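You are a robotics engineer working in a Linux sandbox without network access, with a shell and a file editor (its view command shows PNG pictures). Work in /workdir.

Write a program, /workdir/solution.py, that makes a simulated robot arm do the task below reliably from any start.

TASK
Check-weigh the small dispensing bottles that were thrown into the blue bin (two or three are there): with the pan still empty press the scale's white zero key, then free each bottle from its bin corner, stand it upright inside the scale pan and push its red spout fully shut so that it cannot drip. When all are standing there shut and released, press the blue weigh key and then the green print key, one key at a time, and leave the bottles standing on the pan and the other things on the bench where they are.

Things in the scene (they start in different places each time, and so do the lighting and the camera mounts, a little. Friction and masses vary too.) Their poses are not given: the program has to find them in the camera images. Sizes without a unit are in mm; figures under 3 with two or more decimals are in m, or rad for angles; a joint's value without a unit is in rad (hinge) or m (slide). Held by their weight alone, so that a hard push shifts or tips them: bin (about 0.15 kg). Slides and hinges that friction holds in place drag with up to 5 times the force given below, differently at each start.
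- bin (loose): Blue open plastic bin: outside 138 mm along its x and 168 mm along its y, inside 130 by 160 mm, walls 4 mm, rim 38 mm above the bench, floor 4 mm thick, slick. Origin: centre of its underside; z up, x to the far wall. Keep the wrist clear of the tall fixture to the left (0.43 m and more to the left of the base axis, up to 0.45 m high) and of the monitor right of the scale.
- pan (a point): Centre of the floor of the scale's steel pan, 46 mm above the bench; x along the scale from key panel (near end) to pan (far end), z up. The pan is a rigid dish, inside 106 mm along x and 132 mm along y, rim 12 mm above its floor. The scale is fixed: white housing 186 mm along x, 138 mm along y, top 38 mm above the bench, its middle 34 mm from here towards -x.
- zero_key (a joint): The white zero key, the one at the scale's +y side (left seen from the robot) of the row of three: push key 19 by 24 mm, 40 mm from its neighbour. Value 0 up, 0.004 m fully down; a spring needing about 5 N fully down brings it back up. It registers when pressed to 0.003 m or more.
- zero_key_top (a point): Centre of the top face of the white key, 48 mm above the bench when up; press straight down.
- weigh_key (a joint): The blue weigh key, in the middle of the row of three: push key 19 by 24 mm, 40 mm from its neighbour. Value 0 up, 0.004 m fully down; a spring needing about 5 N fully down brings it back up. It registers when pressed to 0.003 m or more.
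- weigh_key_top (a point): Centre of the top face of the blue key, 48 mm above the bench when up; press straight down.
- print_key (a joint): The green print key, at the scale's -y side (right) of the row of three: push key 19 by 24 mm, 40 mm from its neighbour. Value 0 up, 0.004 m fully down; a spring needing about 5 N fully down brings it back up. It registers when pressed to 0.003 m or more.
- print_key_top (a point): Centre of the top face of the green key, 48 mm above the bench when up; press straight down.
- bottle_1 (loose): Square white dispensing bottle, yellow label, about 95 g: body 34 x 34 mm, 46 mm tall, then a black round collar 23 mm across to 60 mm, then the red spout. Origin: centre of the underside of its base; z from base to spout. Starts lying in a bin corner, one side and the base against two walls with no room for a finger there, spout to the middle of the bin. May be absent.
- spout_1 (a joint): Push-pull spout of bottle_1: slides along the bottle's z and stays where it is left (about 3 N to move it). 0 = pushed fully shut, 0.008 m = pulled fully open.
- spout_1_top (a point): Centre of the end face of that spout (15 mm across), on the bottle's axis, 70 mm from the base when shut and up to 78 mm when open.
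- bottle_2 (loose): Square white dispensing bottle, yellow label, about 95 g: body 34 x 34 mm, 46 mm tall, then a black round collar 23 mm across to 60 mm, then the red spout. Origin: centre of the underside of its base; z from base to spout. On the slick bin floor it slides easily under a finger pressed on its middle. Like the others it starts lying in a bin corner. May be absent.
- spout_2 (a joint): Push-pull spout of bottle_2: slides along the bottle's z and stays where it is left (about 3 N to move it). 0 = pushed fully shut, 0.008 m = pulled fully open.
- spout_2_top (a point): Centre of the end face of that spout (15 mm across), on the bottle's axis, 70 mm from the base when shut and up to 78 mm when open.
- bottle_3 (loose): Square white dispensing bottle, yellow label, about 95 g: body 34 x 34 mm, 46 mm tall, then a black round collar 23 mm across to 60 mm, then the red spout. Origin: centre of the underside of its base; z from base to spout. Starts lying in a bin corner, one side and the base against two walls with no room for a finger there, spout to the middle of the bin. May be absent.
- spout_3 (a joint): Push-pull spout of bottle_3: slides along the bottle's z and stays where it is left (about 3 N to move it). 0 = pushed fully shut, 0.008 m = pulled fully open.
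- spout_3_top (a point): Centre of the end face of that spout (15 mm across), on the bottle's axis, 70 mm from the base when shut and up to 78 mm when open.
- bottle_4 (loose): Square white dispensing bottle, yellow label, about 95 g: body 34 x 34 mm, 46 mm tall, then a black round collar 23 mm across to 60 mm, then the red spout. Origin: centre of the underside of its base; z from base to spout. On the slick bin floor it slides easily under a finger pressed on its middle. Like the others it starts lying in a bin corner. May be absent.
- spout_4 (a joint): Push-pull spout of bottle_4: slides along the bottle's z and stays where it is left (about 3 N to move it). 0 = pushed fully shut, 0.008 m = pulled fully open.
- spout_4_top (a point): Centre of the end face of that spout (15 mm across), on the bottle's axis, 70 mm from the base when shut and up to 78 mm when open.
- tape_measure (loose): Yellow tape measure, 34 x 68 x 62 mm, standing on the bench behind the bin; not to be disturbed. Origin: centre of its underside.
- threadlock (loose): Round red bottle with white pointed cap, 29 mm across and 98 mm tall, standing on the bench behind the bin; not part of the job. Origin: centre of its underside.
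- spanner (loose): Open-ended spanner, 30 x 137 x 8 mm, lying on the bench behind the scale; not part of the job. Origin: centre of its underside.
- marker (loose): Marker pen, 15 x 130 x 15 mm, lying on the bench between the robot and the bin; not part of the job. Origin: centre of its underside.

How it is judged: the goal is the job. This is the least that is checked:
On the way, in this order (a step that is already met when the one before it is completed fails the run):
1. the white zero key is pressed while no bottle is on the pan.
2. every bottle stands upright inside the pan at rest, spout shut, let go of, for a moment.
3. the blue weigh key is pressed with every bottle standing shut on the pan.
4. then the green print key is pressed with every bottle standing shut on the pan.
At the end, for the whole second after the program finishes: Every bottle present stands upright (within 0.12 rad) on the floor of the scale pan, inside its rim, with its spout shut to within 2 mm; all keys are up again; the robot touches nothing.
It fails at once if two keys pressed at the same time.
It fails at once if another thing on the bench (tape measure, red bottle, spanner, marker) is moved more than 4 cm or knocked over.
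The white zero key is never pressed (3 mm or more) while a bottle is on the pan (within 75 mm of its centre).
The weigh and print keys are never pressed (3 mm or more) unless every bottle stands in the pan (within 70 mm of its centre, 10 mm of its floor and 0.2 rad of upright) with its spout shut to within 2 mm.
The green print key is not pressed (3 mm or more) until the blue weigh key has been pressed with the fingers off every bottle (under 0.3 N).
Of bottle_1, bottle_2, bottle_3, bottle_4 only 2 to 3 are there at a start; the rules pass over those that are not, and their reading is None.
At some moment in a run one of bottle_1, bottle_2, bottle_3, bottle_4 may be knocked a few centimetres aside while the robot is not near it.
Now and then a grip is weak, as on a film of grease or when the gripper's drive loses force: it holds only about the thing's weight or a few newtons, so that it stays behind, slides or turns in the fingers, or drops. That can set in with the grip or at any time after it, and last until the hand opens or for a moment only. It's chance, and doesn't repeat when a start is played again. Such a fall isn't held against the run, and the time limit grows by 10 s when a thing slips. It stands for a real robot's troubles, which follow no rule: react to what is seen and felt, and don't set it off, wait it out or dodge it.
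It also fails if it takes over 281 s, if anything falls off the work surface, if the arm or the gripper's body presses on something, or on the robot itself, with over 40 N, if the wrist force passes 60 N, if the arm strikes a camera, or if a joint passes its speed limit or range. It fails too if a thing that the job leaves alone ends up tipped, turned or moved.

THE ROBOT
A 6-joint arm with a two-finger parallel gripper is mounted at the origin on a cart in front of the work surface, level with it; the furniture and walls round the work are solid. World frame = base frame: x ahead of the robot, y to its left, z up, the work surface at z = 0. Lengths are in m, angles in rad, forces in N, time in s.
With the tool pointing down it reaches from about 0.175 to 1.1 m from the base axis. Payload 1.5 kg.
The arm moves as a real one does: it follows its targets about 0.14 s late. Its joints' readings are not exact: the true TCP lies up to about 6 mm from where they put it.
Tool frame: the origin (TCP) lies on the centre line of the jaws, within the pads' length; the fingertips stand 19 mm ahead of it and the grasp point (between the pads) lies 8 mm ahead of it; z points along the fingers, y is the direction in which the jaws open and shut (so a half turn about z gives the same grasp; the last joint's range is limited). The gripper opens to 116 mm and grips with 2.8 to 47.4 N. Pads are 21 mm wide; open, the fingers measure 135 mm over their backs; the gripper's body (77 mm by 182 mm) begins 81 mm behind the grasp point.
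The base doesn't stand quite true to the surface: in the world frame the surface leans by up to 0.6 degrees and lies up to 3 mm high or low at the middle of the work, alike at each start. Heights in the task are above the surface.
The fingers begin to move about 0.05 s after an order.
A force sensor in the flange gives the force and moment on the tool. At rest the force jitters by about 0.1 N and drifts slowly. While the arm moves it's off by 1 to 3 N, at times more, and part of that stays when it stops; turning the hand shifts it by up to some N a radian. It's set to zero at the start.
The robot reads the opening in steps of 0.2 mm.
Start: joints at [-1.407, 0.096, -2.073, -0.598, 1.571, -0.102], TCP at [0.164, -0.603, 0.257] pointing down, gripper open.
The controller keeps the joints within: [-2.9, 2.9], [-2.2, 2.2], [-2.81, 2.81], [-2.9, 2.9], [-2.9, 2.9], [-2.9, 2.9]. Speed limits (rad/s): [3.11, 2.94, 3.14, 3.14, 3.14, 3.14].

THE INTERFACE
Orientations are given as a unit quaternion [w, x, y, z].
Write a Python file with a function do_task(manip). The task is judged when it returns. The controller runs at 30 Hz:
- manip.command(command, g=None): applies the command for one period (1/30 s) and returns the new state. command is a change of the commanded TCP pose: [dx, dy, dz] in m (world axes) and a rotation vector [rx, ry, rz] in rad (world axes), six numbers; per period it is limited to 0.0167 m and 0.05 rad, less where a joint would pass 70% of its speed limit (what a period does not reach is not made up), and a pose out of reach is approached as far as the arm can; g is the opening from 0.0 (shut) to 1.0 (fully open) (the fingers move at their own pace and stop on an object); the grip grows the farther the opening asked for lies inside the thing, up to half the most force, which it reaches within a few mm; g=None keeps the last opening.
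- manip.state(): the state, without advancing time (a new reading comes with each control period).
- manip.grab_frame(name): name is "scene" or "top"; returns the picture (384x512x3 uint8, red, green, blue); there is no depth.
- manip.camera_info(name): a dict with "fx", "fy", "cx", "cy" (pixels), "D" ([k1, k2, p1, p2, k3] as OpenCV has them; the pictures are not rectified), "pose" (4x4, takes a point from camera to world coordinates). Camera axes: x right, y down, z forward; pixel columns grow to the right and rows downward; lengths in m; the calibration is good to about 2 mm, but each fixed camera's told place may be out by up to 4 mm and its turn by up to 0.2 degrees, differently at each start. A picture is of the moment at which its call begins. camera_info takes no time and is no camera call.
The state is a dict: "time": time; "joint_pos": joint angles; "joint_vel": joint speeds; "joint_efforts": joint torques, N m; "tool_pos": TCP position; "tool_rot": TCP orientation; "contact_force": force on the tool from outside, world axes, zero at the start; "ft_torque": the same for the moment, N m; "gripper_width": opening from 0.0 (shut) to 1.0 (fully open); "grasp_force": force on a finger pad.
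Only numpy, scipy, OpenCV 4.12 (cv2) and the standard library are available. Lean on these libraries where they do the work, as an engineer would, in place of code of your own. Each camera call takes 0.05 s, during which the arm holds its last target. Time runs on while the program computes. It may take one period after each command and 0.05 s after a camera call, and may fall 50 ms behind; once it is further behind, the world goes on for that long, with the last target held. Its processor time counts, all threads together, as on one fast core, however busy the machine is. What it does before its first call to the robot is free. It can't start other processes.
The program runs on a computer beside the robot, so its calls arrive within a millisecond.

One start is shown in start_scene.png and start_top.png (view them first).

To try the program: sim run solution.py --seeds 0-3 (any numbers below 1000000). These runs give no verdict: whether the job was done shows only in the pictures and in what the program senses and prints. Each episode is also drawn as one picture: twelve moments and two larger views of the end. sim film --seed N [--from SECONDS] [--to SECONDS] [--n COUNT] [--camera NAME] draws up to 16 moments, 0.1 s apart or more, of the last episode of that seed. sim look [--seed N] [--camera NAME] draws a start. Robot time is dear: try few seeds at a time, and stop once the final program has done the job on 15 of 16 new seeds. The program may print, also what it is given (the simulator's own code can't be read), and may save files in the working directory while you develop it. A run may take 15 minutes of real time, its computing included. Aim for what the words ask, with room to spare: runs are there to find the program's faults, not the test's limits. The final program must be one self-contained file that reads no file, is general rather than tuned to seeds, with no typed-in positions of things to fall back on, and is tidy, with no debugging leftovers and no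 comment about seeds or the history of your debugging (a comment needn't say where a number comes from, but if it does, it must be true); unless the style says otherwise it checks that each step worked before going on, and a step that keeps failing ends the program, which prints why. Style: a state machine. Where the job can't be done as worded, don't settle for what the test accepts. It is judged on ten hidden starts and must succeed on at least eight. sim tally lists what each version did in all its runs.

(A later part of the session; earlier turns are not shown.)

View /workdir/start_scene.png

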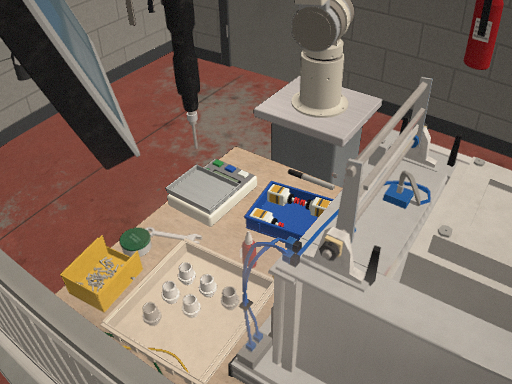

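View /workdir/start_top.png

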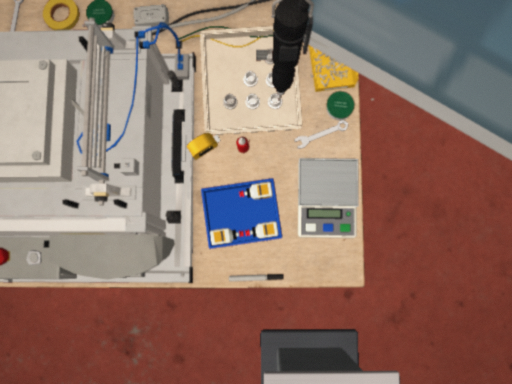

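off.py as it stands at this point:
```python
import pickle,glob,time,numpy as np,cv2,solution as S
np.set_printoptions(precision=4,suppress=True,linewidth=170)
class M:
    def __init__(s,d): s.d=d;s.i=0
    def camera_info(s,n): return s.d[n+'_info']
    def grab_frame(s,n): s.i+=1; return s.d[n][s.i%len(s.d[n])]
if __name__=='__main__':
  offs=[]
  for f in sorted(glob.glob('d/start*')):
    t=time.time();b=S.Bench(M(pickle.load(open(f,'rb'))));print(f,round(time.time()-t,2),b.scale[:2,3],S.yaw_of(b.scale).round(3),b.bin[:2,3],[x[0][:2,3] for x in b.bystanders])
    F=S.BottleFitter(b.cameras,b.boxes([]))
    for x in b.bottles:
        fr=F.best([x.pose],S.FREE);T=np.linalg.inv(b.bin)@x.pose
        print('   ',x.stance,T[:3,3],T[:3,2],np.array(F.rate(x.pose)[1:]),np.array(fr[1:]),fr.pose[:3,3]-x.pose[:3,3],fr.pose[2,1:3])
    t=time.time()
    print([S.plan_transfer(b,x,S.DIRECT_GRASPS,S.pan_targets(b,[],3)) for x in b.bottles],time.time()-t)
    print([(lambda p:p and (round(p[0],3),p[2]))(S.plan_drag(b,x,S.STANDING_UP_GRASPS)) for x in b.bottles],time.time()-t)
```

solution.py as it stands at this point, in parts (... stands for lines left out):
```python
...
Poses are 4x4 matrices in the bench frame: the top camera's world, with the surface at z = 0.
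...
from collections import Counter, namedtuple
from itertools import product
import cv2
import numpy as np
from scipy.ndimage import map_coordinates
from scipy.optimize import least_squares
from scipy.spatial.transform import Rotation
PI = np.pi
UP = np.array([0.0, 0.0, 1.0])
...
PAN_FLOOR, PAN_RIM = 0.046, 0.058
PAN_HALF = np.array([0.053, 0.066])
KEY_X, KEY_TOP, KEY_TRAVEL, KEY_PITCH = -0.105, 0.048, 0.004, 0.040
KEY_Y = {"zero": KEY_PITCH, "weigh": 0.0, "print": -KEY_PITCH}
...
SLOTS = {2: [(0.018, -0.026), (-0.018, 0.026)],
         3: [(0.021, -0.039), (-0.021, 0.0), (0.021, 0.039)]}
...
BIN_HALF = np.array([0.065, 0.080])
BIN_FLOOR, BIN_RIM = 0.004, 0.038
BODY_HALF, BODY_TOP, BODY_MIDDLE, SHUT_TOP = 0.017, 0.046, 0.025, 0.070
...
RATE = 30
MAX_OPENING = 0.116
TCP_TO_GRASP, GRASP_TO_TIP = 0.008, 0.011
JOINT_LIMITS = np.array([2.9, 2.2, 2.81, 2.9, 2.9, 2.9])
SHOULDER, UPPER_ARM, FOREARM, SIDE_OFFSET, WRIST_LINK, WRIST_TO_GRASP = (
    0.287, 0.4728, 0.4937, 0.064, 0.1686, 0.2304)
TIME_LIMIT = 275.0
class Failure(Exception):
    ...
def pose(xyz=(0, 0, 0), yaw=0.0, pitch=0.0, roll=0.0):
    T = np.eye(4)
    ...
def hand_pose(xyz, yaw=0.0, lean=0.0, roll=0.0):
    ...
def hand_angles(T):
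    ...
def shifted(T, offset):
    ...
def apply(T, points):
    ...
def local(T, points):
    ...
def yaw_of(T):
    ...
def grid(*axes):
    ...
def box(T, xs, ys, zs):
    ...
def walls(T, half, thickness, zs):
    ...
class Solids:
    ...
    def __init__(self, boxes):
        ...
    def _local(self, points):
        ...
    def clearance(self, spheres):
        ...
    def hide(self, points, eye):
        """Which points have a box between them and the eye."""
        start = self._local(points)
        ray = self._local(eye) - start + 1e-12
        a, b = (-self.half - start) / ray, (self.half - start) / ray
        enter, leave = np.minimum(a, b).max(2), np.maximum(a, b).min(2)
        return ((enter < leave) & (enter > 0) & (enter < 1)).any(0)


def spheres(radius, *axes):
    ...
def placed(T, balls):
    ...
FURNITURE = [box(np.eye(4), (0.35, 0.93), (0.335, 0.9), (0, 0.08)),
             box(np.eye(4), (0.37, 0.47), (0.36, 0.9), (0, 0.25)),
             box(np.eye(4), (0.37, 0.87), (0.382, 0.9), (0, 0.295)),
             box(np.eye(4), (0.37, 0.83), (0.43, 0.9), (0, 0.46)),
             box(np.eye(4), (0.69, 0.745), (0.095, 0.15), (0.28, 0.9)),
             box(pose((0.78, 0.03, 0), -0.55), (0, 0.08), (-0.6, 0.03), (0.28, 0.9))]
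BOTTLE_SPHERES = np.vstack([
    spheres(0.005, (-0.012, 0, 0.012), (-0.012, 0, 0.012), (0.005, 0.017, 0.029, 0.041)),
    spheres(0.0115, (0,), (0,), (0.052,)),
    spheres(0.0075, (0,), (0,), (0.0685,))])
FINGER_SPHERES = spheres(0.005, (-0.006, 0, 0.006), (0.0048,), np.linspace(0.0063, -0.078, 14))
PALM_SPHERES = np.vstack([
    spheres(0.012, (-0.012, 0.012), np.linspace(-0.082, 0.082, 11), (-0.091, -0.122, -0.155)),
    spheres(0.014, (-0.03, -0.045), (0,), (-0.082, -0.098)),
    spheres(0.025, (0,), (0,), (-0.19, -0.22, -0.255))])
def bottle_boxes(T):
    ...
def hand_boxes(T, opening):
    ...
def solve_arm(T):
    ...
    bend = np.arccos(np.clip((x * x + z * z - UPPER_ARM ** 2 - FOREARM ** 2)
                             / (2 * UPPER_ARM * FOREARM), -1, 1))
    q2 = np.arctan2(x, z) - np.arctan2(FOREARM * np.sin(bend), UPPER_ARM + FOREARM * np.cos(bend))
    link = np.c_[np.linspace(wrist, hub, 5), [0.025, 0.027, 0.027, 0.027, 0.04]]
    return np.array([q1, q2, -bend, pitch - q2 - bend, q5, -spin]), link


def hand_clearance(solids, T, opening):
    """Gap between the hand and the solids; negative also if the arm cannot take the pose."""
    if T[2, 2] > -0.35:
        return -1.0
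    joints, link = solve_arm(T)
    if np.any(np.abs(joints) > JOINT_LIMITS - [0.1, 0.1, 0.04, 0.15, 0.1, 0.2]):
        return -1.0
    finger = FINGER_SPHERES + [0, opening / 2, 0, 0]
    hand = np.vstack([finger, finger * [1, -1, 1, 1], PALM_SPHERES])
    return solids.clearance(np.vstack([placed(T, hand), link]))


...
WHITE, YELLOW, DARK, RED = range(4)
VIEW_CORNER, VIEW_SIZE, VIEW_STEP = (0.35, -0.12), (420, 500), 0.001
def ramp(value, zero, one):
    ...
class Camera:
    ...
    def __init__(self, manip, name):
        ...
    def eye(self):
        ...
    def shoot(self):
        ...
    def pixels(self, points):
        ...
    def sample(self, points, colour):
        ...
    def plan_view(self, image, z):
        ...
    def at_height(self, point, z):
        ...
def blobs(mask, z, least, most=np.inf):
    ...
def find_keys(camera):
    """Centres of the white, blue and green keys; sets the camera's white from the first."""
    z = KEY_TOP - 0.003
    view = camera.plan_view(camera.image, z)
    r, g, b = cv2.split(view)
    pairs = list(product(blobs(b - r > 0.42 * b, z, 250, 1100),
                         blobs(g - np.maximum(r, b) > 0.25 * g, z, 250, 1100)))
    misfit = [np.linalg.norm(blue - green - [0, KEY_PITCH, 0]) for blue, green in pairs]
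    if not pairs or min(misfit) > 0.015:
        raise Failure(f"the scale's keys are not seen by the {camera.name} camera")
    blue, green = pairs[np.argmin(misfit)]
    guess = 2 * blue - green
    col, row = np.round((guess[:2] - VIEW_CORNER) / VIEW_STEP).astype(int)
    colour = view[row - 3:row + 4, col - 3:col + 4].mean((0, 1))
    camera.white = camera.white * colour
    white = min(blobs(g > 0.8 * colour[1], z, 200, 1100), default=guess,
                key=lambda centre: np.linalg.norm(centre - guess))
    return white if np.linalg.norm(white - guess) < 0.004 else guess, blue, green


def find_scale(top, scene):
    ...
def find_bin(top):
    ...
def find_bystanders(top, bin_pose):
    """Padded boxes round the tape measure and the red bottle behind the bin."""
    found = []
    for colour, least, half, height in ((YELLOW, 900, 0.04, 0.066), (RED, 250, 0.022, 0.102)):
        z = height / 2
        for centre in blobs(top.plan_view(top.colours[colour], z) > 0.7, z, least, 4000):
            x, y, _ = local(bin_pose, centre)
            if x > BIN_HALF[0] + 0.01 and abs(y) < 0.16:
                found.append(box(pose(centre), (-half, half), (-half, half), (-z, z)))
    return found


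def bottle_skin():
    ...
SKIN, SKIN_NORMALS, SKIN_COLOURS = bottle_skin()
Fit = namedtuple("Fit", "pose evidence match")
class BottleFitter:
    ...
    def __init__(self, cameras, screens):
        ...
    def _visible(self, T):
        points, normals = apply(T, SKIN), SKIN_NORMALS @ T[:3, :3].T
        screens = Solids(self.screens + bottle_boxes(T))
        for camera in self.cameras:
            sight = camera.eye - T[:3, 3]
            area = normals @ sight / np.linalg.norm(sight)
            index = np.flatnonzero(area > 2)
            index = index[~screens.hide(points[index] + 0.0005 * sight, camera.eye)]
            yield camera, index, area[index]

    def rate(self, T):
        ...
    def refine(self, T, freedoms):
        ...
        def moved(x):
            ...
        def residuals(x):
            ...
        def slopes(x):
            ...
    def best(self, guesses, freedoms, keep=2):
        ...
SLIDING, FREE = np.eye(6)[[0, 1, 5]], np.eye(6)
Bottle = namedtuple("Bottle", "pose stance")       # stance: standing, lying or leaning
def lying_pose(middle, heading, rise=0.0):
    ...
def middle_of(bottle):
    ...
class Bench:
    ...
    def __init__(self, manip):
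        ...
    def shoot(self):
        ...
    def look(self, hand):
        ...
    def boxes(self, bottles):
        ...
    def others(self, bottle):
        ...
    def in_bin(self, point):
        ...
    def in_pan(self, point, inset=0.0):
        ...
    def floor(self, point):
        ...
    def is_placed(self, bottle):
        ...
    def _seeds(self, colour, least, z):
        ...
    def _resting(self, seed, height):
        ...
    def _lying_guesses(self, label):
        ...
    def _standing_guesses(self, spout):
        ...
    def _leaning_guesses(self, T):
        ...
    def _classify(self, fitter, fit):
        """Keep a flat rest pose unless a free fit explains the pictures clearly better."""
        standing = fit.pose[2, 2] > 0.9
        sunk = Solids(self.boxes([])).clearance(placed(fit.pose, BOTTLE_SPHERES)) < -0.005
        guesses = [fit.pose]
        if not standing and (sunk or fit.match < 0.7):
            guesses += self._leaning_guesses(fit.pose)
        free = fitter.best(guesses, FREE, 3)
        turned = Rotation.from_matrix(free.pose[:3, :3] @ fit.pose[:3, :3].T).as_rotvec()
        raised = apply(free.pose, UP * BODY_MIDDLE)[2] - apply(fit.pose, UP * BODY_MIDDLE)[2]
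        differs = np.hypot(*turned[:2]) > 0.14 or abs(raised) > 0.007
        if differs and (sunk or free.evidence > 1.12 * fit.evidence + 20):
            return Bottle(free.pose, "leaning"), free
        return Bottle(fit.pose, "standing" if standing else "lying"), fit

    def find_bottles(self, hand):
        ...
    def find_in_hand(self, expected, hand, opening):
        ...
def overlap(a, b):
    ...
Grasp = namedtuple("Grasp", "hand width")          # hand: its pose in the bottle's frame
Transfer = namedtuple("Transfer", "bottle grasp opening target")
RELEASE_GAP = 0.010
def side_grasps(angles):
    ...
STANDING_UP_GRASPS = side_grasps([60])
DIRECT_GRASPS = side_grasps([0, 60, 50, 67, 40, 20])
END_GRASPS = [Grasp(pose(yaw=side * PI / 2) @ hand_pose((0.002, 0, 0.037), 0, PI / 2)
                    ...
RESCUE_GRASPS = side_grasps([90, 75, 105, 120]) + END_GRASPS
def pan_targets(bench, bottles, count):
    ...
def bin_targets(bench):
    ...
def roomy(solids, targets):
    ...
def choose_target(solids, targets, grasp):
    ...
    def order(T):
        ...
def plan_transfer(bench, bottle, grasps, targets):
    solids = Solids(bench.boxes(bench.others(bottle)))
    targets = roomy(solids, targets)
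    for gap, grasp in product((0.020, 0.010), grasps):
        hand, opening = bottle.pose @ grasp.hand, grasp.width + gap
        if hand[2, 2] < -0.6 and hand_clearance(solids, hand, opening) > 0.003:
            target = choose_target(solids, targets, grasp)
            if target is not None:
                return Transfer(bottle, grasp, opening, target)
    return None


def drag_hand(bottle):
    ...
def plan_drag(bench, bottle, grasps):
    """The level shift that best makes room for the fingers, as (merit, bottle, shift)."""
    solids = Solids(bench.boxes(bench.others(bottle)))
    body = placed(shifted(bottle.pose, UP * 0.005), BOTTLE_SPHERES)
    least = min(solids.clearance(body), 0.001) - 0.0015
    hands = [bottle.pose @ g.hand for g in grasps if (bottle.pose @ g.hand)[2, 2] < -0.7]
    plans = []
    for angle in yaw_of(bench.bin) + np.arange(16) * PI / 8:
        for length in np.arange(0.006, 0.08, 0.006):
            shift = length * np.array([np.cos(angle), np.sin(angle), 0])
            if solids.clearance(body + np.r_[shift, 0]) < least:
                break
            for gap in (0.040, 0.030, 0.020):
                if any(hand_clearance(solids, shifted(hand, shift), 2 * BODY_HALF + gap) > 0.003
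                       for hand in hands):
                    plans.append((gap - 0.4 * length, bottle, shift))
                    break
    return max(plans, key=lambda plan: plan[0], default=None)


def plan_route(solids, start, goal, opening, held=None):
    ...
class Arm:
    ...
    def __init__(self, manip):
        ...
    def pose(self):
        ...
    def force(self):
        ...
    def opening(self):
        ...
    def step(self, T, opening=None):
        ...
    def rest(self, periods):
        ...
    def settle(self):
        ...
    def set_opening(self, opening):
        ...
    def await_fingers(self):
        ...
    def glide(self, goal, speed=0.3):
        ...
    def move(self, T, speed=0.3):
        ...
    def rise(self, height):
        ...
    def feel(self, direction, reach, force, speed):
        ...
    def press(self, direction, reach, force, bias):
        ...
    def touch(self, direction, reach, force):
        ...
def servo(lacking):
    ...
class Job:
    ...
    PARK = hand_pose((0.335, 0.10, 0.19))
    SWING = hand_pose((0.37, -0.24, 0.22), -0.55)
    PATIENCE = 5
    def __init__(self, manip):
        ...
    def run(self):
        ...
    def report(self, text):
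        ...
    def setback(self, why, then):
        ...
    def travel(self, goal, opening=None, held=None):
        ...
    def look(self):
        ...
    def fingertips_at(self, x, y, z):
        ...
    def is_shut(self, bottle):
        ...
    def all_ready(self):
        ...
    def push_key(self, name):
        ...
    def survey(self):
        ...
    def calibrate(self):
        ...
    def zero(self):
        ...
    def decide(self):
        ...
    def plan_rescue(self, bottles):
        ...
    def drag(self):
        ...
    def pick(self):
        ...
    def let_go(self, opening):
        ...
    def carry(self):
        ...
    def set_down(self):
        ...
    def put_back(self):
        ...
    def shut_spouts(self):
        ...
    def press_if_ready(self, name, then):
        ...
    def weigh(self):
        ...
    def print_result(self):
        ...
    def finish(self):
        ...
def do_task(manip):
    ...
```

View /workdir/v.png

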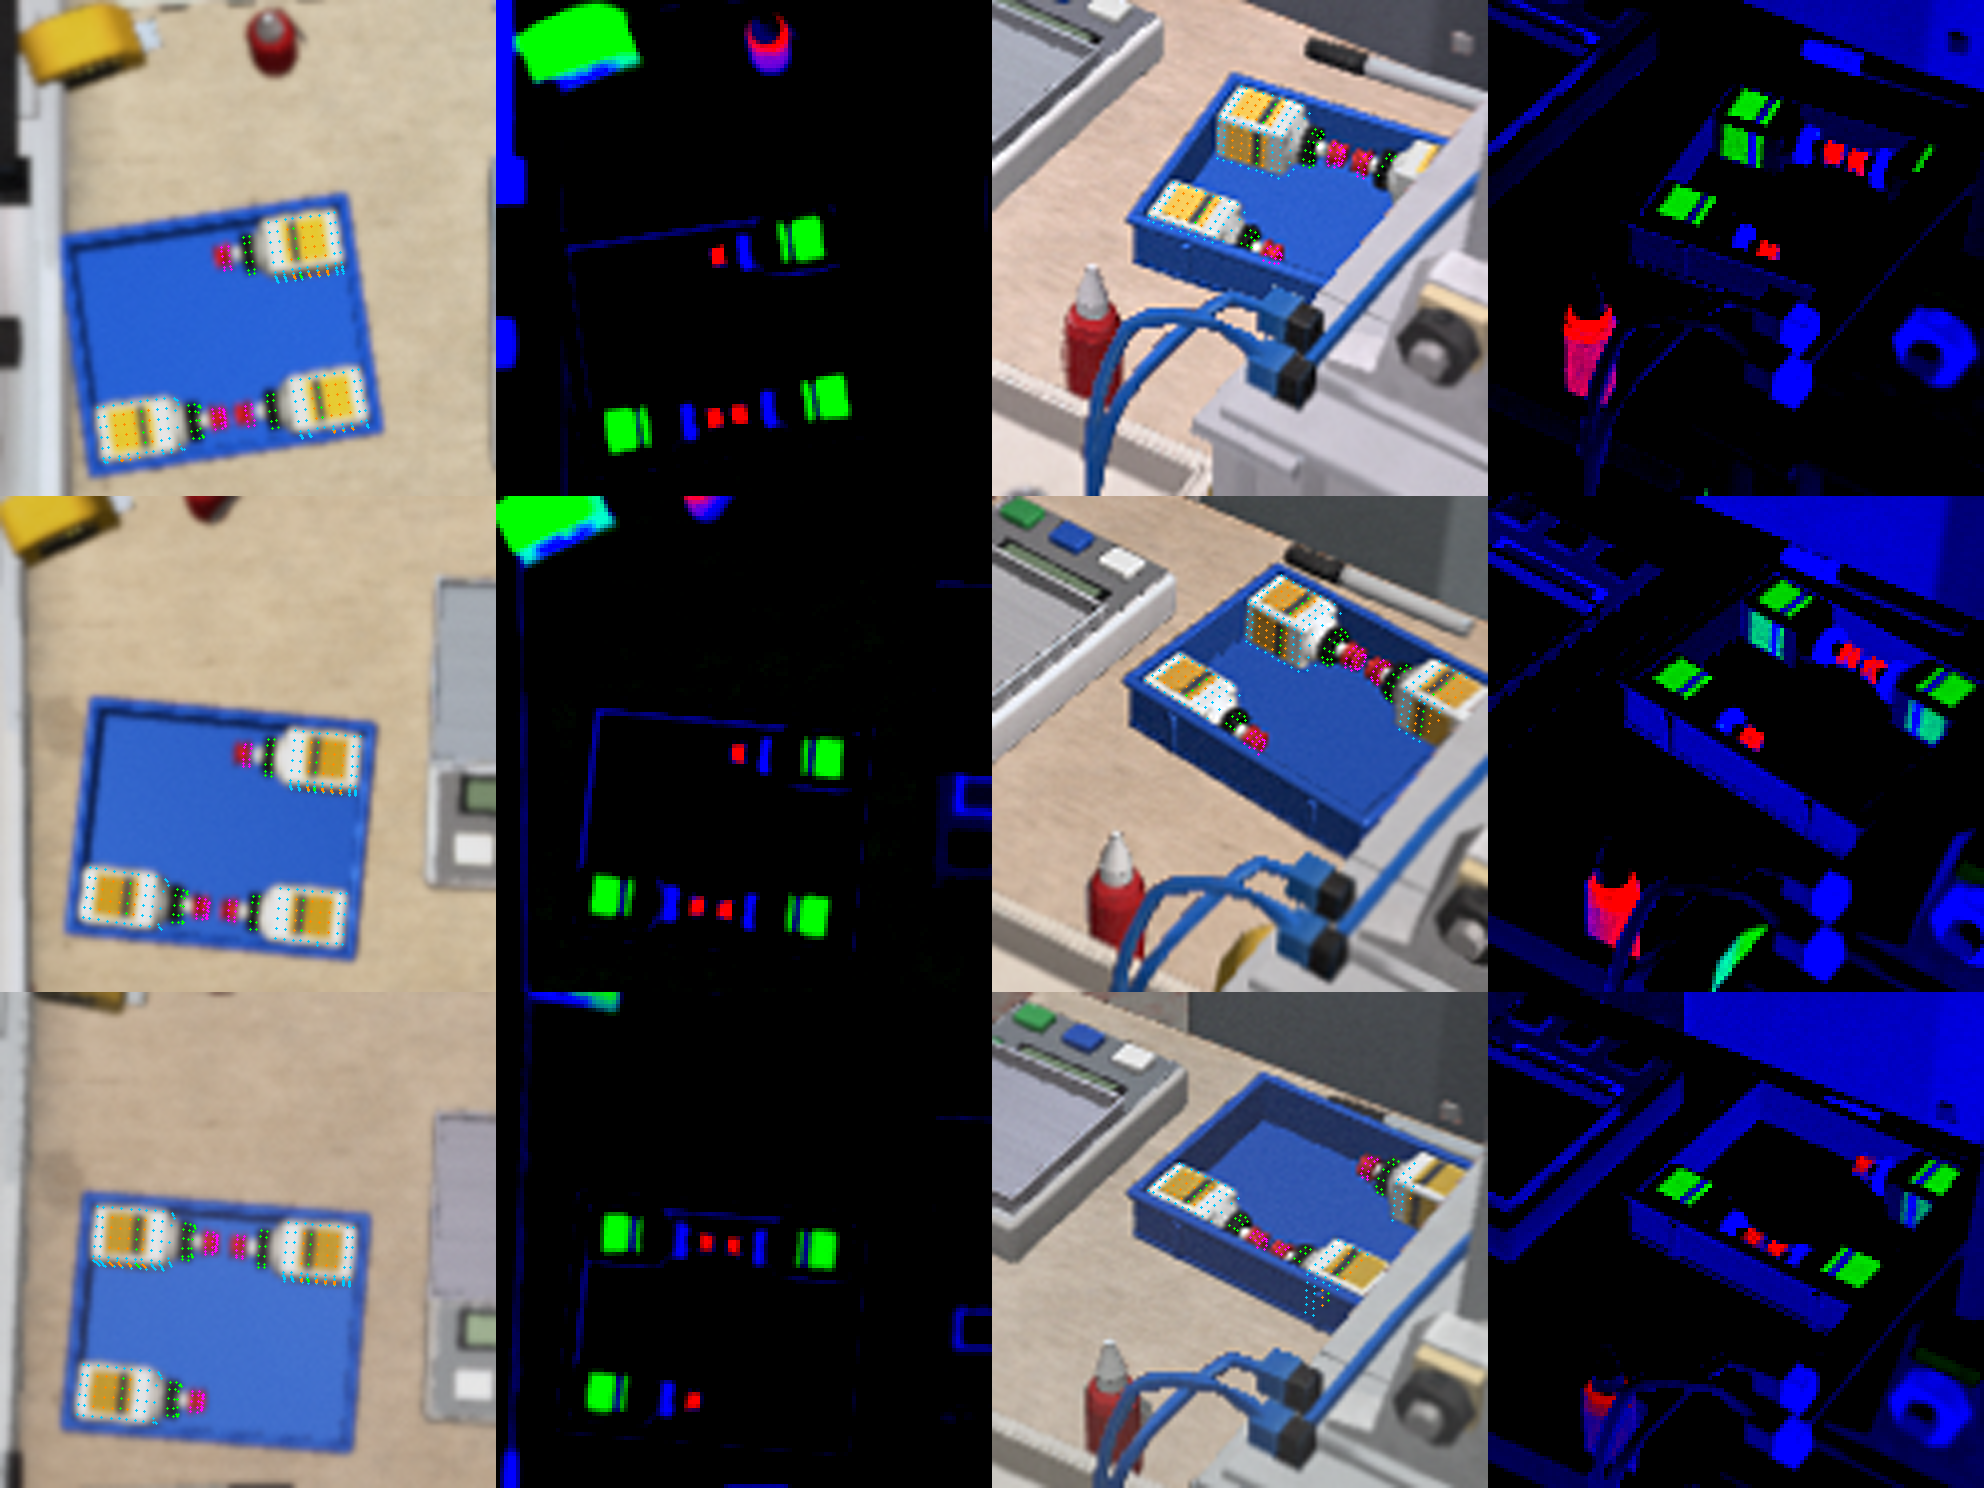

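```bash
cd /workdir; cat > ed.py <<'E'
def rep(*pairs):
    s=open('/workdir/solution.py').read()
    for a,b in zip(pairs[::2],pairs[1::2]):
        assert s.count(a)==1,(s.count(a),a)
        s=s.replace(a,b)
    open('/workdir/solution.py','w').write(s)
E
python3 - <<'E'
from ed import rep
rep("(enter < leave) & (enter > 0) & (enter < 1)","(enter < leave) & (leave > 0) & (enter < 1)",
"""        screens = Solids(self.screens + bottle_boxes(T))
""","""        core = [box(T, (-r, r), (-r, r), (0, top))
                for r, top in ((BODY_HALF - 0.001, BODY_TOP), (0.008, 0.059), (0.0045, 0.073))]
        screens = Solids(self.screens + core)
""",
"index = np.flatnonzero(area > 2)","index = np.flatnonzero(area > 0.25 * np.linalg.norm(normals, axis=1))",
"""    found = []
    for colour, least, half, height in ((YELLOW, 900, 0.04, 0.066), (RED, 250, 0.022, 0.102)):
        z = height / 2
        for centre in blobs(top.plan_view(top.colours[colour], z) > 0.7, z, least, 4000):
""","""    r, g, b = cv2.split(top.image)
    found = []
    for tint, least, half, height in (((g - b) / (g + 0.02), 1000, 0.04, 0.066),
                                      ((r - g) / (r + 0.02), 250, 0.022, 0.102)):
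        z = height / 2
        for centre in blobs(top.plan_view(tint, z) > 0.55, z, least, 4000):
""",
'''def hand_clearance(solids, T, opening):
    """Gap between the hand and the solids; negative also if the arm cannot take the pose."""
''','''def hand_clearance(solids, T, opening, closing_to=None):
    """Gap between the solids and the hand, including the room its fingers sweep on closing.
    Negative also if the arm cannot take the pose."""
''',
"""    finger = FINGER_SPHERES + [0, opening / 2, 0, 0]
""","""    widths = [opening] if closing_to is None else np.linspace(closing_to, opening, 3)
    finger = np.vstack([FINGER_SPHERES + [0, width / 2, 0, 0] for width in widths])
""",
"hand_clearance(solids, hand, opening) > 0.003","hand_clearance(solids, hand, opening, grasp.width) > 0.003",
"""                if any(hand_clearance(solids, shifted(hand, shift), 2 * BODY_HALF + gap) > 0.003
                       for hand in hands):""","""                if any(hand_clearance(solids, shifted(hand, shift), width + gap, width) > 0.003
                       for hand in hands):""",
"    plans = []\n","    width, plans = 2 * BODY_HALF, []\n")
E
cat > off2.py <<'E'
import pickle,glob,time,numpy as np,cv2,solution as S
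from off import M
D=[]
for f in sorted(glob.glob('d/start*')):
    t=time.time();b=S.Bench(M(pickle.load(open(f,'rb'))));print(f,round(time.time()-t,2),[x[0][:2,3] for x in b.bystanders])
    F=S.BottleFitter(b.cameras,b.boxes([]))
    for x in b.bottles:
        fr=F.best([x.pose],S.FREE);T=np.linalg.inv(b.bin)@x.pose
        a,c=[S.BottleFitter([cam],b.boxes([])).best([x.pose],np.eye(6)[:2]) for cam in b.cameras]
        if c.evidence>200:D.append(c.pose[:2,3]-a.pose[:2,3])
        p=S.plan_drag(b,x,S.STANDING_UP_GRASPS)
        print('   ',x.stance,T[:2,3],np.array(F.rate(x.pose)[1:]).round(2),np.array(fr[1:]).round(2),fr.pose[2,3]-x.pose[2,3],fr.pose[2,1:3],S.plan_transfer(b,x,S.DIRECT_GRASPS,S.pan_targets(b,[],3)) is not None,p and (round(p[0],3),p[2]))
    print(time.time()-t)
print(np.mean(D,0),np.std(D,0))
E
export OMP_NUM_THREADS=1; python3 off2.py
```

```text
d/start14968.pkl 0.32 [array([0.6907, 0.3063]), array([0.6789, 0.2247])]
    lying [-0.0475 -0.0794] [1479.59    0.82] [1469.06    0.81] -0.0008582976163809437 [-0.0346  0.0462] False (np.float64(0.026), array([ 0.0359, -0.0024,  0.    ]))
    lying [0.0478 0.0799] [869.35   0.81] [460.04   0.63] -0.0075567787895604015 [-0.3141  0.1279] False (np.float64(0.018), array([-0.0299,  0.002 ,  0.    ]))
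    lying [-0.0468  0.0788] [791.88   0.77] [555.26   0.66] -0.002345827932034663 [-0.4705  0.0661] False (np.float64(0.018), array([ 0.0299, -0.002 ,  0.    ]))
1.0303988456726074
d/start17893.pkl 0.47 [array([0.6983, 0.3113]), array([0.7003, 0.2175])]
    lying [-0.0477 -0.0809] [1094.32    0.72] [1328.64    0.77] 0.001257211618642489 [-0.1055  0.0448] False (np.float64(0.021), array([0.0378, 0.0295, 0.    ]))
    lying [-0.0463  0.0778] [906.17   0.7 ] [1173.48    0.77] 0.003840210942783407 [ 0.1163 -0.016 ] False (np.float64(0.026), array([ 0.0357, -0.0044,  0.    ]))
    leaning [ 0.051  -0.0786] [1022.4     0.76] [923.58   0.72] 0.00012350631413266672 [-0.2    0.066] False (np.float64(0.018), array([-0.0298,  0.0037,  0.    ]))
1.3084266185760498
d/start18412.pkl 0.23 [array([0.6845, 0.3064]), array([0.6937, 0.2008])]
    lying [-0.0462 -0.0803] [1221.58    0.75] [1203.18    0.74] -0.0009344252284151436 [-0.0951  0.0341] False (np.float64(0.026), array([0.0359, 0.0031, 0.    ]))
    lying [0.0468 0.0785] [916.65   0.82] [852.3    0.81] -0.004049413777383611 [0.1676 0.0566] False (np.float64(0.026), array([-0.0359, -0.0031,  0.    ]))
0.8531451225280762
d/start2921.pkl 0.29 [array([0.6947, 0.3066])]
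    lying [ 0.0476 -0.0795] [936.61   0.72] [892.19   0.71] 0.0006660889099555679 [-0.1245  0.0341] False (np.float64(0.026), array([-0.0324,  0.0156,  0.    ]))
    lying [0.047  0.0791] [870.99   0.75] [825.08   0.75] 0.002222689363447352 [ 0.0647 -0.032 ] False (np.float64(0.018), array([-0.03  ,  0.0017,  0.    ]))
    lying [-0.0471  0.0793] [795.11   0.74] [808.81   0.74] 0.0011610068039364964 [-0.0809  0.0095] False (np.float64(0.021), array([ 0.032 , -0.0358,  0.    ]))
0.9554941654205322
d/start51425.pkl 0.21 [array([0.7008, 0.3173]), array([0.6799, 0.2105])]
    lying [ 0.0476 -0.08  ] [1166.22    0.77] [1151.61    0.78] 0.0009847516524003862 [-0.1315  0.0159] False (np.float64(0.026), array([-0.0331,  0.0141,  0.    ]))
    lying [0.0463 0.0786] [801.73   0.77] [756.05   0.73] -0.008889809629162327 [0.1415 0.1605] False (np.float64(0.026), array([-0.036 ,  0.0003,  0.    ]))
0.566802978515625
d/start70742.pkl 0.3 [array([0.7004, 0.3024]), array([0.6999, 0.2031])]
    lying [ 0.0469 -0.0798] [1040.56    0.76] [1071.05    0.77] 0.0019337327279042166 [-0.1316  0.0319] False (np.float64(0.026), array([-0.0335,  0.0132,  0.    ]))
    lying [-0.0467  0.0795] [976.4   0.8] [1025.55    0.82] -0.00022641086979001412 [0.1246 0.0322] False (np.float64(0.021), array([ 0.0346, -0.0333,  0.    ]))
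    lying [0.0477 0.0789] [743.39   0.75] [766.55   0.74] -0.0020134591929882317 [0.0952 0.0996] False (np.float64(0.018), array([-0.03  , -0.0006,  0.    ]))
1.0022687911987305
d/start72961.pkl 0.2 [array([0.6865, 0.3082]), array([0.6829, 0.1987])]
    lying [-0.0474 -0.0795] [1332.49    0.78] [1322.32    0.77] -0.0016293996243111966 [-0.0602  0.0619] False (np.float64(0.018), array([ 0.0299, -0.0026,  0.    ]))
    lying [ 0.0478 -0.0797] [1088.11    0.75] [1127.23    0.77] 0.0009541901212892917 [-0.1134  0.023 ] False (np.float64(0.018), array([-0.0266,  0.0139,  0.    ]))
0.8400623798370361
d/start74072.pkl 0.31 [array([0.6927, 0.3233]), array([0.6813, 0.2072])]
    lying [-0.0483 -0.0806] [1315.51    0.76] [1527.34    0.8 ] 0.00219883196198559 [-0.1129  0.032 ] False (np.float64(0.018), array([0.0297, 0.004 , 0.    ]))
    lying [-0.0471  0.0785] [950.16   0.81] [665.73   0.66] -0.008499090131390594 [-0.4799  0.1709] False (np.float64(0.026), array([0.0357, 0.0048, 0.    ]))
    leaning [ 0.0506 -0.0786] [999.55   0.75] [787.     0.68] 0.0004128035434051297 [-0.2579  0.0624] False (np.float64(0.018), array([-0.0297, -0.004 ,  0.    ]))
1.0986993312835693
d/start86580.pkl 0.28 [array([0.6942, 0.3114]), array([0.6846, 0.1995])]
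    lying [-0.0474 -0.0794] [1291.95    0.76] [1302.3     0.76] -0.0004262881658327958 [-0.0816  0.0461] False (np.float64(0.026), array([ 0.036 , -0.0018,  0.    ]))
    lying [-0.0471  0.0792] [1269.62    0.78] [1262.43    0.78] 0.00041965160830695 [0.0625 0.0056] False (np.float64(0.018), array([ 0.03  , -0.0015,  0.    ]))
    lying [0.0475 0.0787] [1107.48    0.78] [1137.65    0.78] 0.0015131185707775129 [0.1066 0.0086] False (np.float64(0.021), array([-0.0356, -0.0322,  0.    ]))
1.0373129844665527
d/start88947.pkl 0.2 [array([0.6859, 0.3218]), array([0.6821, 0.2114])]
    lying [-0.0473 -0.0785] [1175.23    0.73] [1142.89    0.73] -0.001643473171731795 [-0.0252  0.0521] False (np.float64(0.018), array([ 0.0297, -0.0039,  0.    ]))
    lying [ 0.0485 -0.0783] [1133.97    0.75] [1146.51    0.75] -0.0018283507862064396 [0.0067 0.0377] False (np.float64(0.008), array([-0.0329,  0.0428,  0.    ]))
0.8729002475738525
[-0.001 -0.001] [0.001  0.0012]
```

```bash
cd /workdir; python3 - <<'E'
from ed import rep
rep("z = KEY_TOP - 0.003","z = KEY_TOP - 0.004",
"(r + 0.02), 250, 0.022","(r + 0.02), 100, 0.022",
"""        sunk = Solids(self.boxes([])).clearance(placed(fit.pose, BOTTLE_SPHERES)) < -0.005
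""","""        fixed = Solids(self.boxes([]))
        sunk = fixed.clearance(placed(fit.pose, BOTTLE_SPHERES)) < -0.004
""",
"""        if differs and (sunk or free.evidence > 1.12 * fit.evidence + 20):
""","""        possible = fixed.clearance(placed(free.pose, BOTTLE_SPHERES)) > -0.005
        if differs and (sunk or (possible and free.evidence > 1.25 * fit.evidence + 50)):
""")
E
export OMP_NUM_THREADS=1; python3 off2.py | grep -v lying
cat > mk.py <<'E'
"""Wrap solution.py with a recorder of frames and states (development only)."""
import sys
s=open('/workdir/solution.py').read()
s+='''

_do=do_task
def do_task(manip):
    import pickle
    rec={'frames':[],'states':[],'looks':[],'hands':[]}
    for n in('top','scene'): rec[n+'_info']=manip.camera_info(n)
    class W:
        def command(s,c,g=None):
            r=manip.command(c,g);rec['states'].append(r);return r
        def state(s): return manip.state()
        def camera_info(s,n): return manip.camera_info(n)
        def grab_frame(s,n):
            f=manip.grab_frame(n);rec['frames'].append((manip.state()['time'],n,f));return f
    fb=Bench.find_bottles;fh=Bench.find_in_hand
    def fb2(s,hand):
        fb(s,hand);rec['looks'].append((len(rec['frames']),hand,s.bin,[tuple(b) for b in s.bottles]))
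        print('   see',[(b.stance[:2],tuple((1000*local(s.scale if not s.in_bin(middle_of(b)) else s.bin,middle_of(b))).round().astype(int).tolist()),round(float(np.arctan2(b.pose[1,2],b.pose[0,2]) if b.stance!='standing' else 0),2)) for b in s.bottles])
    def fh2(s,e,h,o):
        r=fh(s,e,h,o);rec['hands'].append((len(rec['frames']),e,h,o,s.bin,[tuple(b) for b in s.bottles],r));return r
    Bench.find_bottles=fb2;Bench.find_in_hand=fh2
    np.set_printoptions(precision=4,suppress=True)
    n=int(abs(rec['top_info']['pose'][0,3])*1e7)%100000;print('REC',n)
    try: _do(W())
    finally: pickle.dump(rec,open('/workdir/d/rec%d.pkl'%n,'wb'))
'''
open('/workdir/dev.py','w').write(s)
E
python3 mk.py; time sim run dev.py --seeds 0
```

```text
d/start14968.pkl 0.33 [array([0.6907, 0.3063]), array([0.6789, 0.2247])]
1.0336840152740479
d/start17893.pkl 0.34 [array([0.6983, 0.3113]), array([0.7003, 0.2175])]
1.0608668327331543
d/start18412.pkl 0.22 [array([0.6845, 0.3064]), array([0.6937, 0.2008])]
0.8341696262359619
d/start2921.pkl 0.3 [array([0.6947, 0.3066]), array([0.6941, 0.2156])]
0.9930493831634521
d/start51425.pkl 0.22 [array([0.7008, 0.3173]), array([0.6799, 0.2105])]
0.5333571434020996
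d/start70742.pkl 0.3 [array([0.7004, 0.3023]), array([0.6999, 0.2032])]
0.9948215484619141
d/start72961.pkl 0.21 [array([0.6865, 0.3082]), array([0.6829, 0.1987])]
0.8549439907073975
d/start74072.pkl 0.32 [array([0.6927, 0.3233]), array([0.6813, 0.2072])]
1.0561273097991943
d/start86580.pkl 0.3 [array([0.6942, 0.3114]), array([0.6846, 0.1995])]
1.0007002353668213
d/start88947.pkl 0.21 [array([0.6859, 0.3218]), array([0.6821, 0.2114])]
0.8726530075073242
[-0.0002 -0.0006] [0.0012 0.0013]
seed 0: stopped at 5.98 s: the force at the wrist passed 60 N (5.98 s, 0.32 s of it while the program computed)
  peaks (forces smoothed over 0.04 s; joint_speed as a share of its limit): {'wrist_N': 60.71, 'joint_speed': 0.22}
  printed:
    REC 51425
       0.0 s  survey
       see [('ly', (48, -55, 21), 1.58), ('ly', (47, 54, 21), -1.56)]
       0.7 s  2 bottles
       2.4 s  calibrate
seed 0 drawn, picture: /workdir/pics/film_14_0.png
1 run

real	0m11.274s
user	0m0.025s
sys	0m0.004s
```

```bash
cd /workdir; python3 -c "
import pickle,numpy as np,glob
np.set_printoptions(precision=4,suppress=True,linewidth=170)
print(glob.glob('d/rec*'))
r=pickle.load(open('d/rec51425.pkl','rb'))
for s in r['states'][-60::2]: print(round(s['time'],2),s['tool_pos'],s['contact_force'],s['gripper_width'])"
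```

View /workdir/pics/film_14_0.png

```text
['d/rec51425.pkl']
3.98 [ 0.5479 -0.0071  0.1066] [-6.8494 -2.7404  0.2057] 0.004421651439406999
4.05 [ 0.5527 -0.0031  0.1054] [-6.222  -2.8934 -0.3081] 0.004421651439406999
4.12 [ 0.5559 -0.001   0.1051] [-6.0474 -3.5324 -0.1605] 0.004421651439406999
4.18 [ 0.5575 -0.0004  0.1053] [-6.4347 -3.4428 -0.335 ] 0.004421651439406999
4.25 [ 0.5581 -0.0003  0.1057] [-6.4485 -3.2899  0.0879] 0.004421651439406999
4.32 [ 0.5584 -0.0003  0.1059] [-6.5811 -3.0256 -0.2837] 0.004421651439406999
4.38 [ 0.559  -0.0004  0.1057] [-6.9581 -3.2534  0.0095] 0.004421651439406999
4.45 [ 0.5598 -0.0005  0.1037] [-6.3364 -2.9236  0.1727] 0.004421651439406999
4.52 [ 0.5603 -0.0004  0.099 ] [-6.488  -3.2723  0.2351] 0.004421651439406999
4.58 [0.5605 0.     0.0922] [-6.1346 -3.258   0.0712] 0.004421651439406999
4.65 [0.5603 0.0004 0.085 ] [-6.0587 -3.1507 -0.3994] 0.004421651439406999
4.72 [0.5598 0.0007 0.0793] [-6.5431 -3.324  -0.2402] 0.004421651439406999
4.78 [0.5596 0.0009 0.0765] [-6.6771 -3.3727 -0.6816] 0.004421651439406999
4.85 [0.5599 0.0009 0.0762] [-6.4639 -3.5885 -0.2855] 0.004421651439406999
4.92 [0.5603 0.0009 0.0764] [-6.2604 -3.0222  0.2295] 0.004421651439406999
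4.98 [0.5603 0.0009 0.0765] [-6.438  -3.034  -0.2213] 0.004421651439406999
5.05 [0.5604 0.0009 0.0765] [-6.8011 -3.2227  0.0449] 0.004421651439406999
5.12 [0.5604 0.0009 0.0765] [-6.6388 -3.2253 -0.0067] 0.004421651439406999
5.18 [0.5604 0.0009 0.0765] [-6.4249 -3.0404 -0.2339] 0.004421651439406999
5.25 [0.5605 0.0009 0.0766] [-6.7885 -3.727  -0.1033] 0.004421651439406999
5.32 [0.5609 0.0009 0.0769] [-6.6079 -3.2944 -0.3755] 0.004421651439406999
5.38 [0.5613 0.0008 0.0771] [-6.3733 -2.9935  0.1927] 0.004421651439406999
5.45 [0.5615 0.0008 0.0765] [-6.7039 -3.2081  0.2314] 0.004421651439406999
5.52 [0.5614 0.0008 0.0752] [-6.8484 -3.5883  0.3293] 0.004421651439406999
5.58 [0.5612 0.0008 0.0738] [-6.6068 -3.2521  0.1565] 0.004421651439406999
5.65 [0.5611 0.0009 0.0724] [-6.854  -3.074   0.3228] 0.004421651439406999
5.72 [0.561  0.0009 0.0711] [-6.2701 -3.3619 -0.0374] 0.004421651439406999
5.78 [0.561  0.0009 0.07  ] [-6.3823 -3.5113  0.255 ] 0.004421651439406999
5.85 [0.561  0.0009 0.069 ] [-6.364  -3.1908 -0.0053] 0.004421651439406999
5.92 [0.561  0.0009 0.0682] [-31.7989  -1.0803  36.7863] 0.004421651439406999
```

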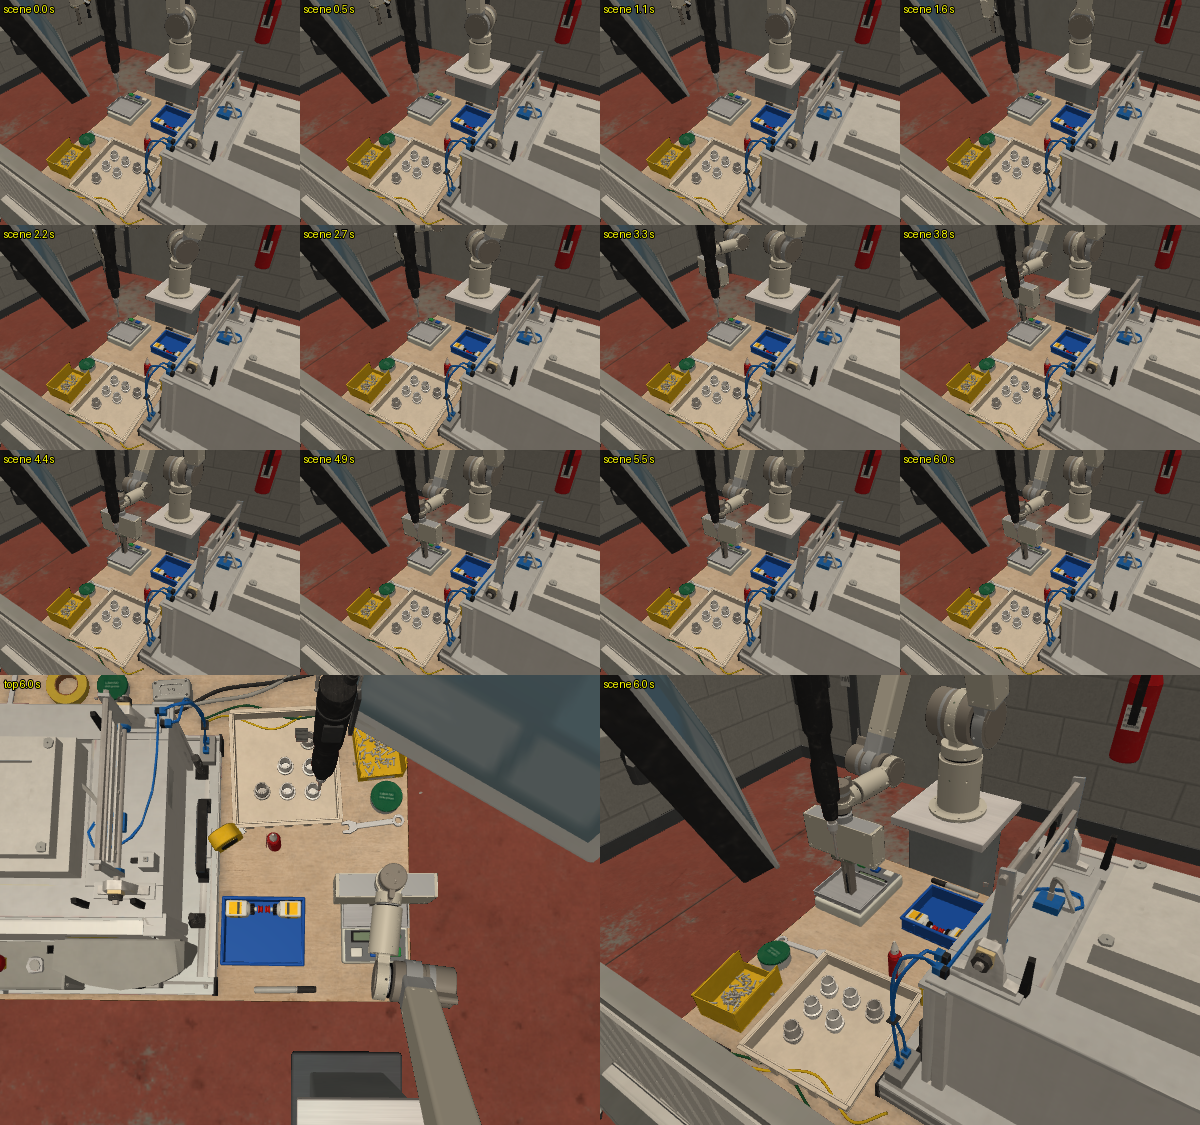

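```bash
cd /workdir; cat solution.py > probe3.py; cat >> probe3.py <<'E'

def do_task(manip):
    np.set_printoptions(precision=2,suppress=True,linewidth=150)
    j=Job(manip);j.survey();a=j.arm
    def test(d,v,nsteps,inc):
        d=np.array(d,float);b=a.rest(10);p0=a.pose[:3,3];t0=a.target[:3,3]
        def pr(tag): print(tag,'%.2f %.2f'%((a.target[:3,3]-t0)@d*1e3,(a.pose[:3,3]-p0)@d*1e3),a.force-b)
        for i in range(600):
            a.step(shifted(a.target,d*v/30))
            if i in(2,4,6,8,12,20,30):pr('go')
            if (b-a.force)@d>2:break
        pr('hit')
        for i in range(24):
            a.rest(1)
            if i<8 or i%4==3:pr('hold')
        for k in range(nsteps):
            if np.linalg.norm(a.force-b)>25:break
            a.step(shifted(a.target,d*inc));a.rest(10);pr('inc')
        for k in range(8):
            a.step(shifted(a.target,-d*.0003));pr('back')
        a.move(shifted(a.target,-d*.003));a.rest(10)
    j.travel(j.fingertips_at(0,0,PAN_FLOOR+.04));a.move(j.fingertips_at(0,0,PAN_FLOOR+.008));a.rest(20)
    test(-UP,.002,5,.0001)
    a.move(shifted(a.target,[.032,0,0]));a.rest(20);test([1,0,0],.003,4,.0002)
    a.move(shifted(a.target,[-.03,.045,0]));a.rest(20);test([0,1,0],.003,4,.0002)
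    a.rise(.03)
    a.move(j.fingertips_at(KEY_X,.04,KEY_TOP+.03));a.move(j.fingertips_at(KEY_X,.04,KEY_TOP+.008));a.rest(20)
    test(-UP,.005,12,.0003)
E
sim run probe3.py --seeds 0
```

```text
seed 0: ran (38.53 s, 0.2 s of it while the program computed)
  peaks (forces smoothed over 0.04 s; joint_speed as a share of its limit): {'wrist_N': 26.36, 'joint_speed': 0.22}
  printed:
       0.6 s  2 bottles
    go 0.20 0.01 [-0.09 -0.07  0.18]
    go 0.33 0.01 [-0.27  0.18  0.02]
    go 0.47 -0.00 [-0.02 -0.02 -0.17]
    go 0.60 -0.11 [ 0.06 -0.1  -0.09]
    go 0.87 -0.27 [ 0.04 -0.22  0.23]
    go 1.40 -0.49 [-0.05 -0.01  0.07]
    go 2.07 -0.78 [-0.03 -0.21 -0.28]
    hit 5.27 4.08 [-1.25  0.33  2.47]
    hold 5.27 4.09 [-1.34  0.26  4.53]
    hold 5.27 4.10 [-0.8   0.32  4.46]
    hold 5.27 4.09 [-0.41  0.44  4.22]
    hold 5.27 4.11 [-0.41  0.26  4.57]
    hold 5.27 4.12 [-0.91 -0.07  5.4 ]
    hold 5.27 4.11 [-1.18  0.19  5.76]
    hold 5.27 4.11 [-1.24  0.07  5.92]
    hold 5.27 4.12 [-1.29  0.12  6.04]
    hold 5.27 4.11 [-1.16  0.36  6.08]
    hold 5.27 4.10 [-1.1   0.32  5.97]
    hold 5.27 4.12 [-1.33  0.16  6.09]
    hold 5.27 4.11 [-1.34  0.2   6.09]
    inc 5.37 4.12 [-1.26  0.37  6.02]
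    inc 5.47 4.10 [-1.31  0.15  6.19]
    inc 5.57 4.12 [-1.26  0.    6.23]
    inc 5.67 4.17 [-9.39  0.66 16.51]
    inc 5.77 4.16 [-9.46  0.95 16.47]
    back 5.47 4.16 [-9.51  0.8  16.66]
    back 5.17 4.16 [-9.32  0.92 16.6 ]
    back 4.87 4.16 [-9.37  1.03 16.82]
    back 4.57 4.17 [-9.32  0.75 16.53]
    back 4.27 4.17 [-9.57  0.94 16.75]
    back 3.97 4.16 [-9.19  0.94 16.43]
    back 3.67 4.17 [-9.54  0.79 16.7 ]
    back 3.37 4.16 [-9.42  1.05 16.6 ]
    go 0.30 -0.00 [0.06 0.01 0.01]
    go 0.50 -0.04 [ 0.11  0.03 -0.34]
    go 0.70 -0.08 [0.03 0.19 0.16]
    go 0.90 -0.03 [ 0.11  0.01 -0.13]
    go 1.30 0.81 [-0.15 -0.04 -0.02]
    go 2.10 1.77 [-0.23 -0.05 -0.02]
    go 3.10 2.81 [-0.42 -0.14  0.13]
    hit 10.40 10.00 [-2.64  0.01  2.04]
    hold 10.40 10.00 [-3.06 -0.24  2.76]
    hold 10.40 10.02 [-3.99  0.12  3.54]
    hold 10.40 10.03 [-4.27  0.31  4.01]
    hold 10.40 10.03 [-5.2   0.21  5.04]
    hold 10.40 10.04 [-5.03  0.5   5.09]
    hold 10.40 10.05 [-5.38  0.2   5.42]
    hold 10.40 10.04 [-5.62  0.13  5.49]
    hold 10.40 10.03 [-5.63  0.35  5.53]
    hold 10.40 10.04 [-5.58  0.34  5.79]
    hold 10.40 10.04 [-5.57  0.36  5.71]
    hold 10.40 10.03 [-5.71  0.24  5.39]
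    hold 10.40 10.04 [-5.62  0.15  5.69]
    inc 10.60 10.04 [-5.73  0.44  5.18]
    inc 10.80 10.04 [-5.62  0.43  5.7 ]
    inc 11.00 10.06 [-9.04  0.55  8.64]
    inc 11.20 10.06 [-9.57  0.65  8.59]
    back 10.90 10.06 [-9.16  0.61  8.54]
    back 10.60 10.07 [-9.22  0.95  8.78]
    back 10.30 10.06 [-9.5   0.69  8.51]
    back 10.00 10.06 [-9.36  0.6   8.18]
    back 9.70 10.07 [-9.46  0.75  8.72]
    back 9.40 10.06 [-9.19  0.64  8.68]
    back 9.10 10.06 [-9.38  0.62  8.43]
    back 8.80 10.07 [-9.35  0.61  8.45]
    go 0.30 0.01 [0.06 0.   0.01]
    go 0.50 0.01 [-0.19  0.1   0.2 ]
    go 0.70 0.01 [-0.08  0.05  0.05]
    go 0.90 0.01 [0.2  0.04 0.03]
    go 1.30 0.01 [-0.05  0.09  0.01]
    go 2.10 0.59 [ 0.04 -0.12 -0.25]
    go 3.10 2.41 [-0.01 -0.03  0.19]
    hit 10.40 9.60 [ 0.25 -2.59 -0.39]
    hold 10.40 9.60 [ 0.59 -3.16 -0.29]
    hold 10.40 9.61 [ 0.27 -3.38 -0.17]
    hold 10.40 9.60 [ 0.27 -3.79 -0.3 ]
    hold 10.40 9.61 [ 0.3  -3.95 -0.18]
    hold 10.40 9.61 [ 0.38 -3.49 -0.32]
    hold 10.40 9.62 [ 0.51 -3.7  -0.23]
    hold 10.40 9.61 [ 0.39 -3.93 -0.55]
    hold 10.40 9.62 [ 0.45 -4.16 -0.46]
    hold 10.40 9.63 [ 0.84 -4.59 -0.41]
    hold 10.40 9.64 [ 0.73 -5.46 -0.51]
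    hold 10.40 9.63 [ 0.9  -5.42 -0.38]
    hold 10.40 9.65 [ 0.86 -5.58 -0.47]
    inc 10.60 9.64 [ 0.88 -5.78 -0.89]
    inc 10.80 9.64 [ 0.69 -5.89 -0.13]
    inc 11.00 9.66 [-0.83 -7.46 -1.34]
    inc 11.20 9.67 [-0.82 -7.55 -1.19]
    back 10.90 9.67 [-0.81 -7.42 -1.13]
    back 10.60 9.67 [-0.88 -7.5  -1.11]
    back 10.30 9.68 [-0.75 -7.67 -1.27]
    back 10.00 9.67 [-0.95 -7.77 -1.26]
    back 9.70 9.67 [-0.86 -7.46 -0.86]
    back 9.40 9.66 [-1.04 -7.65 -1.2 ]
    back 9.10 9.67 [-1.05 -7.8  -1.01]
    back 8.80 9.66 [-0.68 -7.34 -1.19]
    go 0.50 0.10 [ 0.1   0.18 -0.23]
    go 0.83 0.21 [ 0.18 -0.13 -0.05]
    go 1.17 0.10 [-0.15 -0.02 -0.03]
    go 1.50 -0.09 [ 0.13  0.02 -0.08]
    go 2.17 -0.46 [-0.08  0.09  0.38]
    go 3.50 2.03 [ 0.29 -0.18  0.39]
    go 5.17 4.21 [0.07 0.1  0.5 ]
    hit 7.00 6.02 [-0.99  0.33  2.05]
    hold 7.00 6.18 [-0.89  0.32  2.18]
    hold 7.00 6.33 [-1.11  0.15  2.14]
    hold 7.00 6.47 [-1.01  0.17  2.28]
    hold 7.00 6.57 [-0.93  0.02  2.2 ]
    hold 7.00 6.64 [-1.22  0.42  2.46]
    hold 7.00 6.69 [-0.88  0.32  2.4 ]
    hold 7.00 6.69 [-0.84  0.16  2.39]
    hold 7.00 6.69 [-1.01  0.08  2.68]
    hold 7.00 6.69 [-0.95  0.26  2.38]
    hold 7.00 6.69 [-1.03  0.24  2.43]
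    hold 7.00 6.68 [-1.15  0.08  2.4 ]
    hold 7.00 6.68 [-1.02  0.17  2.28]
    inc 7.30 7.05 [-1.13  0.07  2.86]
    inc 7.60 7.36 [-1.33  0.37  3.08]
    inc 7.90 7.66 [-1.41  0.24  3.5 ]
    inc 8.20 7.96 [-1.41  0.62  3.67]
    inc 8.50 8.26 [-1.92  0.46  3.9 ]
    inc 8.80 8.53 [-1.48 -2.31  4.17]
    inc 9.10 8.83 [-1.23 -2.1   4.71]
    inc 9.40 9.13 [-1.49 -2.56  4.64]
    inc 9.70 9.43 [-1.44 -4.2   4.88]
    inc 10.00 9.57 [-5.25 -4.26 10.66]
    inc 10.30 9.71 [-9.36 -4.17 16.39]
    inc 10.60 9.86 [-13.77  -3.86  22.66]
    back 10.30 9.85 [-13.52  -3.94  22.39]
    back 10.00 9.85 [-13.95  -3.91  22.59]
    back 9.70 9.86 [-13.74  -3.91  22.54]
    back 9.40 9.86 [-13.88  -3.93  22.77]
    back 9.10 9.85 [-13.89  -3.97  22.38]
    back 8.80 9.85 [-13.85  -4.04  22.75]
    back 8.50 9.85 [-13.87  -3.67  22.51]
    back 8.20 9.84 [-13.89  -4.19  22.42]
seed 0 drawn, picture: /workdir/pics/film_15_0.png
1 run
```

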